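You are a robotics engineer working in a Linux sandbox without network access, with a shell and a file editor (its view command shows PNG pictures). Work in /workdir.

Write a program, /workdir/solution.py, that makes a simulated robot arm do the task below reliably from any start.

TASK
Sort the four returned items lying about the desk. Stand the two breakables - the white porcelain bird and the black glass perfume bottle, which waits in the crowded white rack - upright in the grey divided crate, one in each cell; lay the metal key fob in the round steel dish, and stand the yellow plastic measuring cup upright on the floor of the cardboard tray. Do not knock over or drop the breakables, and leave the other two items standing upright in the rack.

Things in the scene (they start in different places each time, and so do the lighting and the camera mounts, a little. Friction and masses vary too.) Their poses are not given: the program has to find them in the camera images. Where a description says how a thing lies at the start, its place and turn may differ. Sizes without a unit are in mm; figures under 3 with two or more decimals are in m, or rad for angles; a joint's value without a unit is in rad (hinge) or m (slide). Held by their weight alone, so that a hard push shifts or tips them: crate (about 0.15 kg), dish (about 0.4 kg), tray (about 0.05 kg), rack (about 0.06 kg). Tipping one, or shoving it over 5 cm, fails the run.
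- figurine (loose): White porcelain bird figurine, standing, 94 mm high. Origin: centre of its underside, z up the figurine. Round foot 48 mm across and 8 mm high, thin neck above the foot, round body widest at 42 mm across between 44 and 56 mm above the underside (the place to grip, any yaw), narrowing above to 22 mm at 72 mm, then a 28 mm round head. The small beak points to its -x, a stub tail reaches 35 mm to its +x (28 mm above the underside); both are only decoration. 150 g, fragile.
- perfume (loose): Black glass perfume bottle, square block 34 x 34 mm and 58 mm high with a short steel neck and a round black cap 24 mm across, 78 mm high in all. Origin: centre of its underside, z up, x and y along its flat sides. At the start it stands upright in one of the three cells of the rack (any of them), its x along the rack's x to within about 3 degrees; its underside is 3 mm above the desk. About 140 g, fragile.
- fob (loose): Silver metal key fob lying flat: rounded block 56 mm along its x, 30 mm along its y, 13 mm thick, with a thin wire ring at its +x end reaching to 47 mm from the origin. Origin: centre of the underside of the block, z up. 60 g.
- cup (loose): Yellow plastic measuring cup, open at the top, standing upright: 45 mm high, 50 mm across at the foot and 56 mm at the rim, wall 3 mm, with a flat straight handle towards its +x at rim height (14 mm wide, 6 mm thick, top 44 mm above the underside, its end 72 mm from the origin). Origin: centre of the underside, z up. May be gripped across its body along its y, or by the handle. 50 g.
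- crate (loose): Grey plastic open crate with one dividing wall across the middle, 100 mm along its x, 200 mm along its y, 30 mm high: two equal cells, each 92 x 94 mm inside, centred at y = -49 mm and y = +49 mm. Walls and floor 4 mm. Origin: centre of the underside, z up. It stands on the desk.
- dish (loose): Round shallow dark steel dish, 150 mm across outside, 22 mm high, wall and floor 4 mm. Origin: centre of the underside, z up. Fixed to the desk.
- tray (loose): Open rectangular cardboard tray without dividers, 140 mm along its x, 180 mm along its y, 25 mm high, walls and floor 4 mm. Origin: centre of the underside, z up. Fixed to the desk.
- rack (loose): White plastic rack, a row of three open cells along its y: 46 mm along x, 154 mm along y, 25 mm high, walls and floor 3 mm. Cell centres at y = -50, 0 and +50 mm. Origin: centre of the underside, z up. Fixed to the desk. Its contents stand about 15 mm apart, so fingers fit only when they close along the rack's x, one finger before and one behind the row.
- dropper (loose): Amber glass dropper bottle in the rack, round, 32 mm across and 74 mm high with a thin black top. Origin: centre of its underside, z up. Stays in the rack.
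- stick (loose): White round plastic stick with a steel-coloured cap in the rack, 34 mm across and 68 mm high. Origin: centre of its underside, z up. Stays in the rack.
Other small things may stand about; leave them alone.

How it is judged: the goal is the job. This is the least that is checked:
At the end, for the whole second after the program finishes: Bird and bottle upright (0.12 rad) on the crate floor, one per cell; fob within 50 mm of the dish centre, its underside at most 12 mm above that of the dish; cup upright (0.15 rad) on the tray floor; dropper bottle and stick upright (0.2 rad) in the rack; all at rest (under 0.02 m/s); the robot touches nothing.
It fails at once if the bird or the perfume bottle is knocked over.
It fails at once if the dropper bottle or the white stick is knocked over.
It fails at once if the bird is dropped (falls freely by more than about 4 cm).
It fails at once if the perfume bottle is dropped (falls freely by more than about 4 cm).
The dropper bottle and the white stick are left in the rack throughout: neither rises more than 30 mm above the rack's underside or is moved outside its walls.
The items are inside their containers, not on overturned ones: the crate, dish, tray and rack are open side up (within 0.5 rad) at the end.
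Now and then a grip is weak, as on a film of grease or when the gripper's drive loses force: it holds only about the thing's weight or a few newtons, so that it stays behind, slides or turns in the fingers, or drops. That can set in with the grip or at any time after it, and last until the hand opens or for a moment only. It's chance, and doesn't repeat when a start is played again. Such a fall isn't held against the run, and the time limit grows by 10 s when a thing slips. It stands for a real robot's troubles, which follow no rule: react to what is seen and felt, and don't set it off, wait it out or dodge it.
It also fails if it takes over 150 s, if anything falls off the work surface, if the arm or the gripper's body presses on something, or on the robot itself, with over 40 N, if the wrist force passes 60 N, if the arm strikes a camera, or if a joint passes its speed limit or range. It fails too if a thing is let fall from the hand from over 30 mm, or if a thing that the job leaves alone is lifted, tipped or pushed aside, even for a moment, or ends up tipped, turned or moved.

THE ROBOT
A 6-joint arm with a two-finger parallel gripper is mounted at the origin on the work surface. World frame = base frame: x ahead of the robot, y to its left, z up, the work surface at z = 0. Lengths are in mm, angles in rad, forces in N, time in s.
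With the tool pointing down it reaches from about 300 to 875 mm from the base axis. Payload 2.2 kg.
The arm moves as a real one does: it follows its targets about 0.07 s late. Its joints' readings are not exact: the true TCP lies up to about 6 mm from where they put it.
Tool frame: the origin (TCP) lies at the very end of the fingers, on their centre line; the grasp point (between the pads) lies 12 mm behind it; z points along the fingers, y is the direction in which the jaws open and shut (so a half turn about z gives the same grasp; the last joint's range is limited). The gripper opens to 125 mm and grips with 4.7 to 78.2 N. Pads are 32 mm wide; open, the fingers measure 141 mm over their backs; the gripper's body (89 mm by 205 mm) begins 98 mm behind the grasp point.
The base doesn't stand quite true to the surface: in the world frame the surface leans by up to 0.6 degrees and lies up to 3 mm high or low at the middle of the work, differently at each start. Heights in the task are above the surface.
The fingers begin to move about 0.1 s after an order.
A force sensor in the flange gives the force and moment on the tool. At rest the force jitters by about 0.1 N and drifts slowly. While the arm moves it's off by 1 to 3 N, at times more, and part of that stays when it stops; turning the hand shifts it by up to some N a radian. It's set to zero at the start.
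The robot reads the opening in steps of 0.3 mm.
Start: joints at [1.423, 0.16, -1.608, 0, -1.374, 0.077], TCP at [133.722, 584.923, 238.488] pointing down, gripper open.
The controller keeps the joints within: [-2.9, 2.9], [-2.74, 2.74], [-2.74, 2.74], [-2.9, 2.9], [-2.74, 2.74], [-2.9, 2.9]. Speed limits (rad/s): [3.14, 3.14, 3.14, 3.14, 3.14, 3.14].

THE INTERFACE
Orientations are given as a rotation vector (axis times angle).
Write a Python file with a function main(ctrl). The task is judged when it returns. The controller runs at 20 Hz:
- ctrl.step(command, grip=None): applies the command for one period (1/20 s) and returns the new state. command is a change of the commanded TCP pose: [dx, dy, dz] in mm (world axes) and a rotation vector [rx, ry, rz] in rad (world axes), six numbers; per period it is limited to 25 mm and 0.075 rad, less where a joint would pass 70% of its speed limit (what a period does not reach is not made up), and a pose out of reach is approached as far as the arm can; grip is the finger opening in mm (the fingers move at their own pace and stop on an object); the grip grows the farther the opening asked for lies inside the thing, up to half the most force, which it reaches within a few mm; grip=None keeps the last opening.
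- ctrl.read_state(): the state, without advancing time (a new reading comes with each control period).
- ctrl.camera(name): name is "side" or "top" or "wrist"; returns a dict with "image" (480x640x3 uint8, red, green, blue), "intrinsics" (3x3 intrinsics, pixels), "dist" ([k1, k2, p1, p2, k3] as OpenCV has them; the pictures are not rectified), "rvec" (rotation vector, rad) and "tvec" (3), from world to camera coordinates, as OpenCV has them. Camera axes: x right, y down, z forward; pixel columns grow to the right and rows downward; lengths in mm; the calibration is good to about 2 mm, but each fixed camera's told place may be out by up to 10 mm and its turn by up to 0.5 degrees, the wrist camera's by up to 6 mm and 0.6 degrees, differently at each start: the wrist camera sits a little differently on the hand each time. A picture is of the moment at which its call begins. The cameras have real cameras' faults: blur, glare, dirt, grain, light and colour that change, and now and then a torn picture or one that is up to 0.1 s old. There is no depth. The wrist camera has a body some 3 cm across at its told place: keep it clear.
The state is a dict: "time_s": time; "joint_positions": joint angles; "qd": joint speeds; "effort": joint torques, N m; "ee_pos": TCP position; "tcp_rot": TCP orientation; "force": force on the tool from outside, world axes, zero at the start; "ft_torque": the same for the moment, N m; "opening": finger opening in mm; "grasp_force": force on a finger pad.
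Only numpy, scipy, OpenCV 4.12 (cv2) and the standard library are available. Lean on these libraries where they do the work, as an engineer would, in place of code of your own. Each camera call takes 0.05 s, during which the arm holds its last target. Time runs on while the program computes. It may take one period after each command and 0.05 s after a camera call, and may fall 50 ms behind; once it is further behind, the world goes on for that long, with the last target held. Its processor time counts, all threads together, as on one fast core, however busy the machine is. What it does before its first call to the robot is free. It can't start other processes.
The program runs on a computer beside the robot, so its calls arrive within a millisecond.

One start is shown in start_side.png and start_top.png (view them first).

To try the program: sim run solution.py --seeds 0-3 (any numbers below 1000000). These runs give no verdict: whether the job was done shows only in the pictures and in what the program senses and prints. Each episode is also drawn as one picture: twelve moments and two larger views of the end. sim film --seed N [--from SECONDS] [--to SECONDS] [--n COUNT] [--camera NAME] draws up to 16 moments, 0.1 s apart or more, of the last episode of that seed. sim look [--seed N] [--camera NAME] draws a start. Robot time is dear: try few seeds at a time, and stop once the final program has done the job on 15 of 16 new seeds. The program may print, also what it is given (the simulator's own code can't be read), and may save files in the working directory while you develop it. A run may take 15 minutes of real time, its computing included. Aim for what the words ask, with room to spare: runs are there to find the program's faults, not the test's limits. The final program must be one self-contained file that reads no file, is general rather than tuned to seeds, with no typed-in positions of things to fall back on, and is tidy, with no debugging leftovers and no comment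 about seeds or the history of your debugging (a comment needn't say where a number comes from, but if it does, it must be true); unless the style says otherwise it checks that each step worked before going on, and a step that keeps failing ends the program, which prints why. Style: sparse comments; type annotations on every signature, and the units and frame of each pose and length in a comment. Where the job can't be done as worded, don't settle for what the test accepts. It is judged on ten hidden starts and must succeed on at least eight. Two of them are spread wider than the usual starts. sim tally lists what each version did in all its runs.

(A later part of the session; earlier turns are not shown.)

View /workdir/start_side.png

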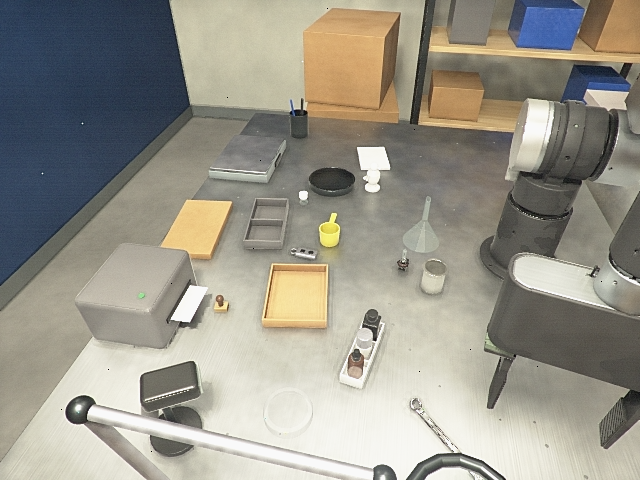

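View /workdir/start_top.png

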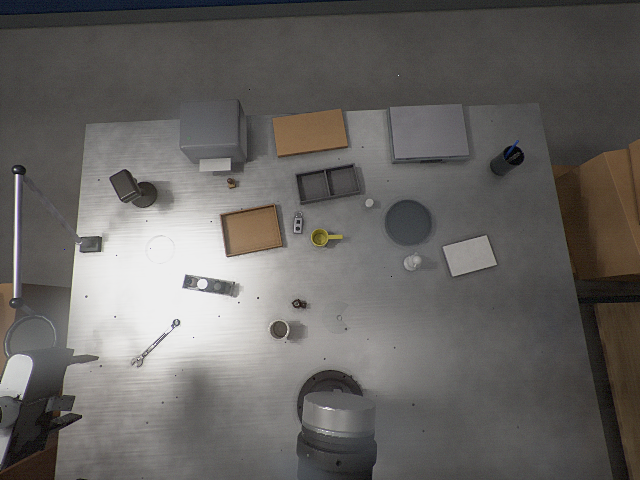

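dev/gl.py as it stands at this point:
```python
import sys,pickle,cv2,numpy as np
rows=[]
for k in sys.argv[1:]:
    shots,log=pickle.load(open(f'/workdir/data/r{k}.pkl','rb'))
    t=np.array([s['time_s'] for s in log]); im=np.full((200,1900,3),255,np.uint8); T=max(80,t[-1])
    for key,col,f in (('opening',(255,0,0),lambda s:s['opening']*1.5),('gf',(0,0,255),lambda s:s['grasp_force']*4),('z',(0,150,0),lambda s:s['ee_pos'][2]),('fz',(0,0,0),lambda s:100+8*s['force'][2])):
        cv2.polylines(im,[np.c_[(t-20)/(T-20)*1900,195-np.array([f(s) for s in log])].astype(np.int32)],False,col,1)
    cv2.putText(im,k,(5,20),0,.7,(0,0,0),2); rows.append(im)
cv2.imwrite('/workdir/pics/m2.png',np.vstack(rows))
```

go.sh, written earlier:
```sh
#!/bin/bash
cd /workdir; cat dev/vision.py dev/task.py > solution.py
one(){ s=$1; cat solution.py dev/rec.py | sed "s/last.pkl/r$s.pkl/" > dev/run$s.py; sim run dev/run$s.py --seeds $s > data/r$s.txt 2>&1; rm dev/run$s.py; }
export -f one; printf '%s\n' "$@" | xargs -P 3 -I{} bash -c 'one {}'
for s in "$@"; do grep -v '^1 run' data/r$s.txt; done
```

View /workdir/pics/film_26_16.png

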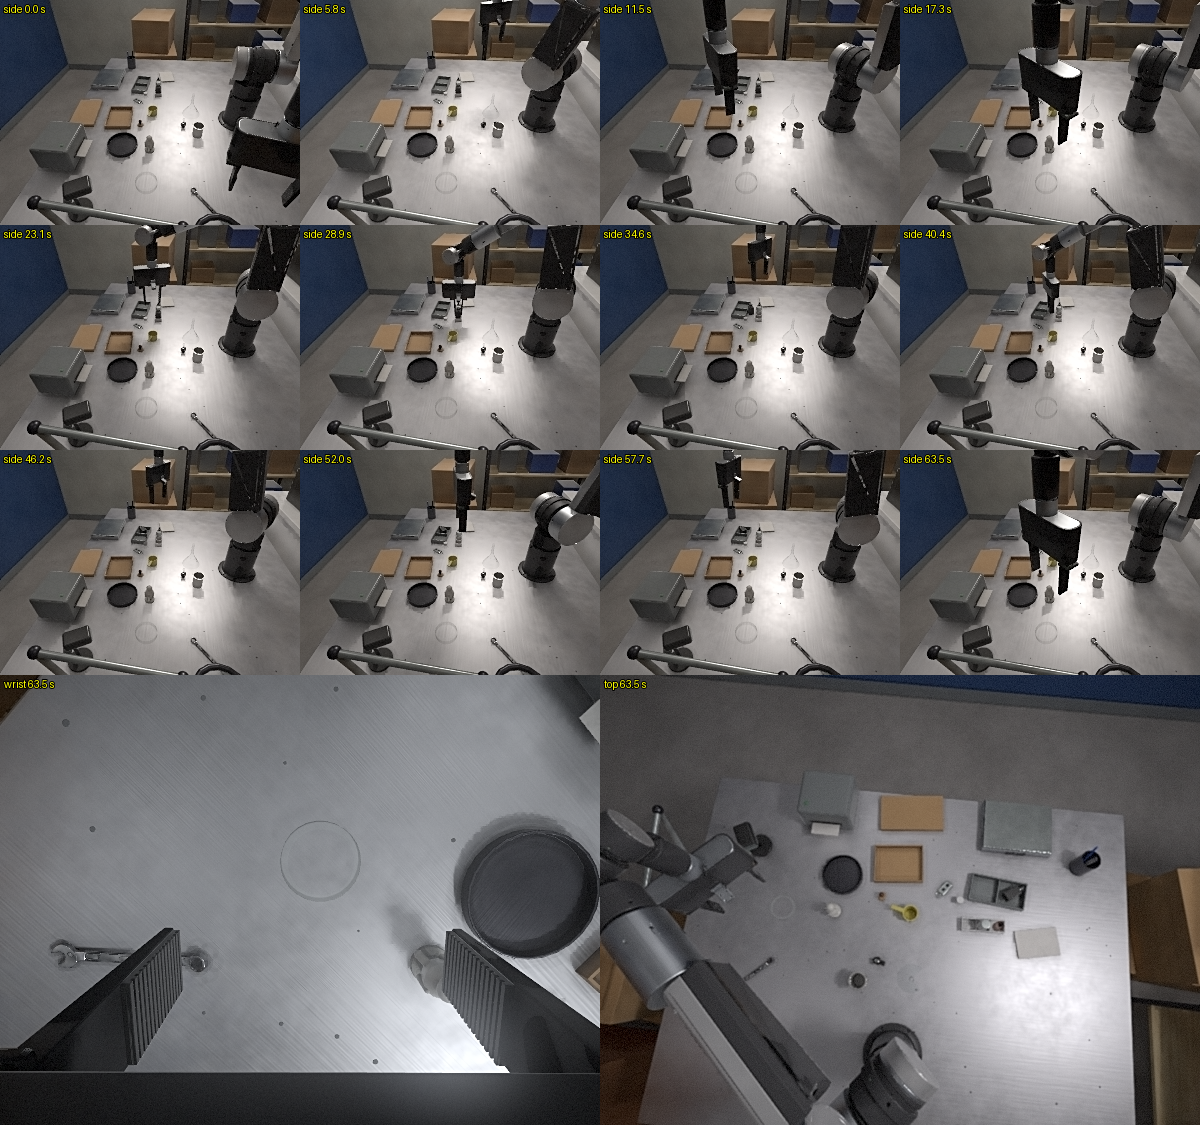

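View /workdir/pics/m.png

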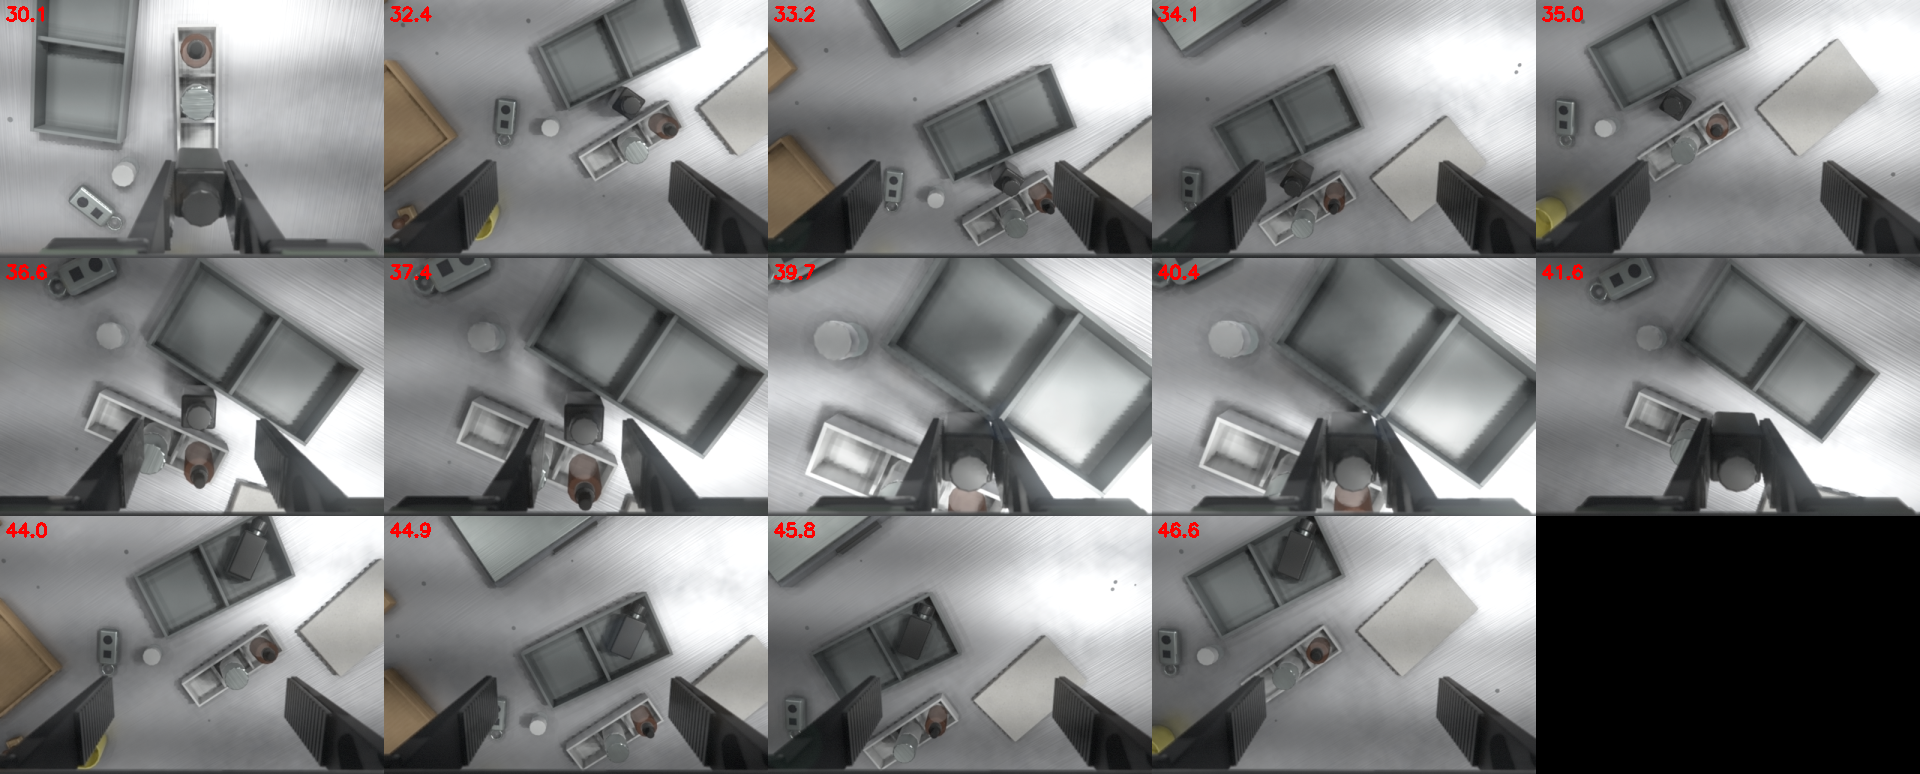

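```bash
cd /workdir/dev; F="" ./go.sh 20 21 22 23 24 25 26 27 28 > o1; grep -v -e 'is in the' -e printed -e drawn o1 | awk '/moved/{ if ($NF<0.36) print; next} /gripped/{ if ($(NF-1)<36) print; next} /floor felt True/{ if ($NF>4||$NF<-4.5) print; next} {print}' | sed 's/at \[.*evidence//'; python3 gl.py 20 21 22 23 24 25 26 27 28
```

View /workdir/pics/m2.png

```text
seed 20: ran (75.86 s, 7.11 s of it while the program computed)
  peaks (forces smoothed over 0.04 s; joint_speed as a share of its limit): {'wrist_N': 7.1, 'joint_speed': 0.49}
    cup:  [0.69, 0.16, 0.12] [0.69]
    tray:  [0.29, 0.16, 0.0] [0.29, 0.16]
    dish:  [0.5, 0.24, 0.03] [1.47]
    crate:  [0.52, 0.15, 0.11] [0.52]
    perfume:  [0.4, 0.15, 0.06] [0.99]
    fob:  [0.67, 0.33, 0.0] [0.67]
    bird:  [0.37, 0.11, 0.03] [0.37]
    All four items are sorted.
seed 21: ran (93.42 s, 7.82 s of it while the program computed)
  peaks (forces smoothed over 0.04 s; joint_speed as a share of its limit): {'wrist_N': 10.04, 'joint_speed': 0.49}
    cup:  [0.57, 0.18, 0.05] [0.57]
    tray:  [0.35, 0.22, -0.05] [0.35, 0.22]
    dish:  [0.32, 0.14, 0.07] [1.11]
    crate:  [0.39, 0.09, 0.08] [0.39]
    perfume:  [0.27, 0.16, 0.15] [0.78, 0.46, 0.27]
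    fob:  [0.44, 0.25, 0.0] [0.44, 0.25]
    bird:  [0.27, 0.1, 0.07] [0.27]
      72.3 s  fob: it slipped out of the fingers
      77.4 s  search [556. 181.   1.] 0.63
      87.0 s  fob: it may have shifted in the fingers
      87.0 s  in hand wide 0.82 [ 0.1  0.  -2. ] tilt 0.07
    All four items are sorted.
seed 22: ran (81.13 s, 6.97 s of it while the program computed)
  peaks (forces smoothed over 0.04 s; joint_speed as a share of its limit): {'wrist_N': 12.44, 'joint_speed': 0.58}
    cup:  [0.65, 0.16, 0.04] [0.65]
    tray:  [0.41, 0.14, -0.02] [0.41]
    dish:  [0.38, 0.12, 0.03] [1.21]
    crate:  [0.51, 0.17, 0.07] [0.51]
    perfume:  [0.42, 0.15, 0.13] [0.99]
    fob:  [0.61, 0.28, 0.15] [0.61]
    bird:  [0.35, 0.07, 0.01] [0.35]
    All four items are sorted.
seed 23: ran (94.27 s, 7.47 s of it while the program computed)
  peaks (forces smoothed over 0.04 s; joint_speed as a share of its limit): {'wrist_N': 8.19, 'joint_speed': 0.42}
    cup:  [0.49, 0.17, -0.02] [0.49]
    tray:  [0.58, -0.01, -0.01] [0.58]
    dish:  [0.4, 0.21, 0.05] [1.4, 0.89]
    crate:  [0.45, 0.23, 0.08] [0.45, 0.23]
    perfume:  [0.56, 0.14, 0.06] [1.16]
    fob:  [0.67, 0.36, 0.04] [0.67, 0.36]
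    bird:  [0.43, 0.08, 0.05] [0.43]
      78.9 s  fob: the grip did not hold, so it was put back
    All four items are sorted.
seed 24: ran (78.13 s, 6.33 s of it while the program computed)
  peaks (forces smoothed over 0.04 s; joint_speed as a share of its limit): {'wrist_N': 16.69, 'joint_speed': 0.58}
    cup:  [0.65, 0.16, 0.03] [0.65]
    tray:  [0.54, 0.2, 0.15] [0.54]
    dish:  [0.35, 0.27, 0.03] [1.16, 1.11]
    crate:  [0.53, 0.31, 0.2] [0.53, 0.31]
    perfume:  [0.5, 0.22, 0.1] [1.25]
    fob:  [0.64, 0.38, 0.04] [0.64, 0.38]
    bird:  [0.46, 0.08, 0.05] [0.46]
    All four items are sorted.
seed 25: ran (84.87 s, 6.47 s of it while the program computed)
  peaks (forces smoothed over 0.04 s; joint_speed as a share of its limit): {'wrist_N': 10.6, 'joint_speed': 0.42}
    cup:  [0.68, 0.17, -0.01] [0.68]
    tray:  [0.56, 0.28, 0.08] [0.56]
    dish:  [0.47, 0.16, 0.02] [1.46]
    crate:  [0.69, 0.28, 0.28] [0.69]
    perfume:  [0.61, 0.12, 0.07] [1.24]
    fob:  [0.61, 0.3, 0.06] [0.61]
    bird:  [0.38, 0.09, 0.07] [0.38]
      38.8 s  bird moved [ 0.2 -0.1  0. ] 0.000 ev 0.35
    All four items are sorted.
seed 26: ran (78.23 s, 6.58 s of it while the program computed)
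  peaks (forces smoothed over 0.04 s; joint_speed as a share of its limit): {'wrist_N': 10.17, 'joint_speed': 0.34}
    cup:  [0.67, 0.09, -0.0] [0.67]
    tray:  [0.47, 0.01, -0.02] [0.47]
    dish:  [0.41, 0.15, 0.05] [1.37]
    crate:  [0.41, 0.14, 0.05] [0.41]
    perfume:  [0.59, 0.13, 0.04] [1.31]
    fob:  [0.69, 0.33, 0.13] [0.69]
    bird:  [0.4, 0.06, 0.0] [0.4]
    All four items are sorted.
seed 27: ran (84.75 s, 7.15 s of it while the program computed)
  peaks (forces smoothed over 0.04 s; joint_speed as a share of its limit): {'wrist_N': 8.12, 'joint_speed': 0.48}
    cup:  [0.55, 0.19, 0.18] [0.55]
    tray:  [0.38, 0.19, 0.07] [0.38]
    dish:  [0.31, 0.24, 0.04] [1.2, 0.92]
    crate:  [0.44, 0.23, 0.07] [0.44, 0.23]
    perfume:  [0.32, 0.19, 0.17] [0.9, 0.53, 0.29]
    fob:  [0.48, 0.22, -0.03] [0.48]
    bird:  [0.34, 0.1, 0.03] [0.34]
      70.0 s  gripped 30.0 11.7 N
      70.7 s  fob: the grip is weak
    All four items are sorted.
seed 28: ran (92.07 s, 6.77 s of it while the program computed)
  peaks (forces smoothed over 0.04 s; joint_speed as a share of its limit): {'wrist_N': 15.63, 'joint_speed': 0.49}
    cup:  [0.59, 0.15, 0.02] [0.59]
    tray:  [0.36, 0.26, -0.0] [0.36, 0.26]
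    dish:  [0.33, 0.1, 0.05] [1.13]
    crate:  [0.4, 0.09, 0.07] [0.4]
    perfume:  [0.4, 0.14, 0.11] [0.94]
    fob:  [0.57, 0.3, -0.08] [0.57, 0.3]
    bird:  [0.26, 0.12, 0.1] [0.26]
      36.7 s  bird moved [ 1.  -0.9 -0. ] 0.000 ev 0.33
      37.4 s  bird moved [-0.1  0.4  0. ] 0.000 ev 0.28
      76.1 s  fob: the grip did not hold, so it was put back
    All four items are sorted.
```

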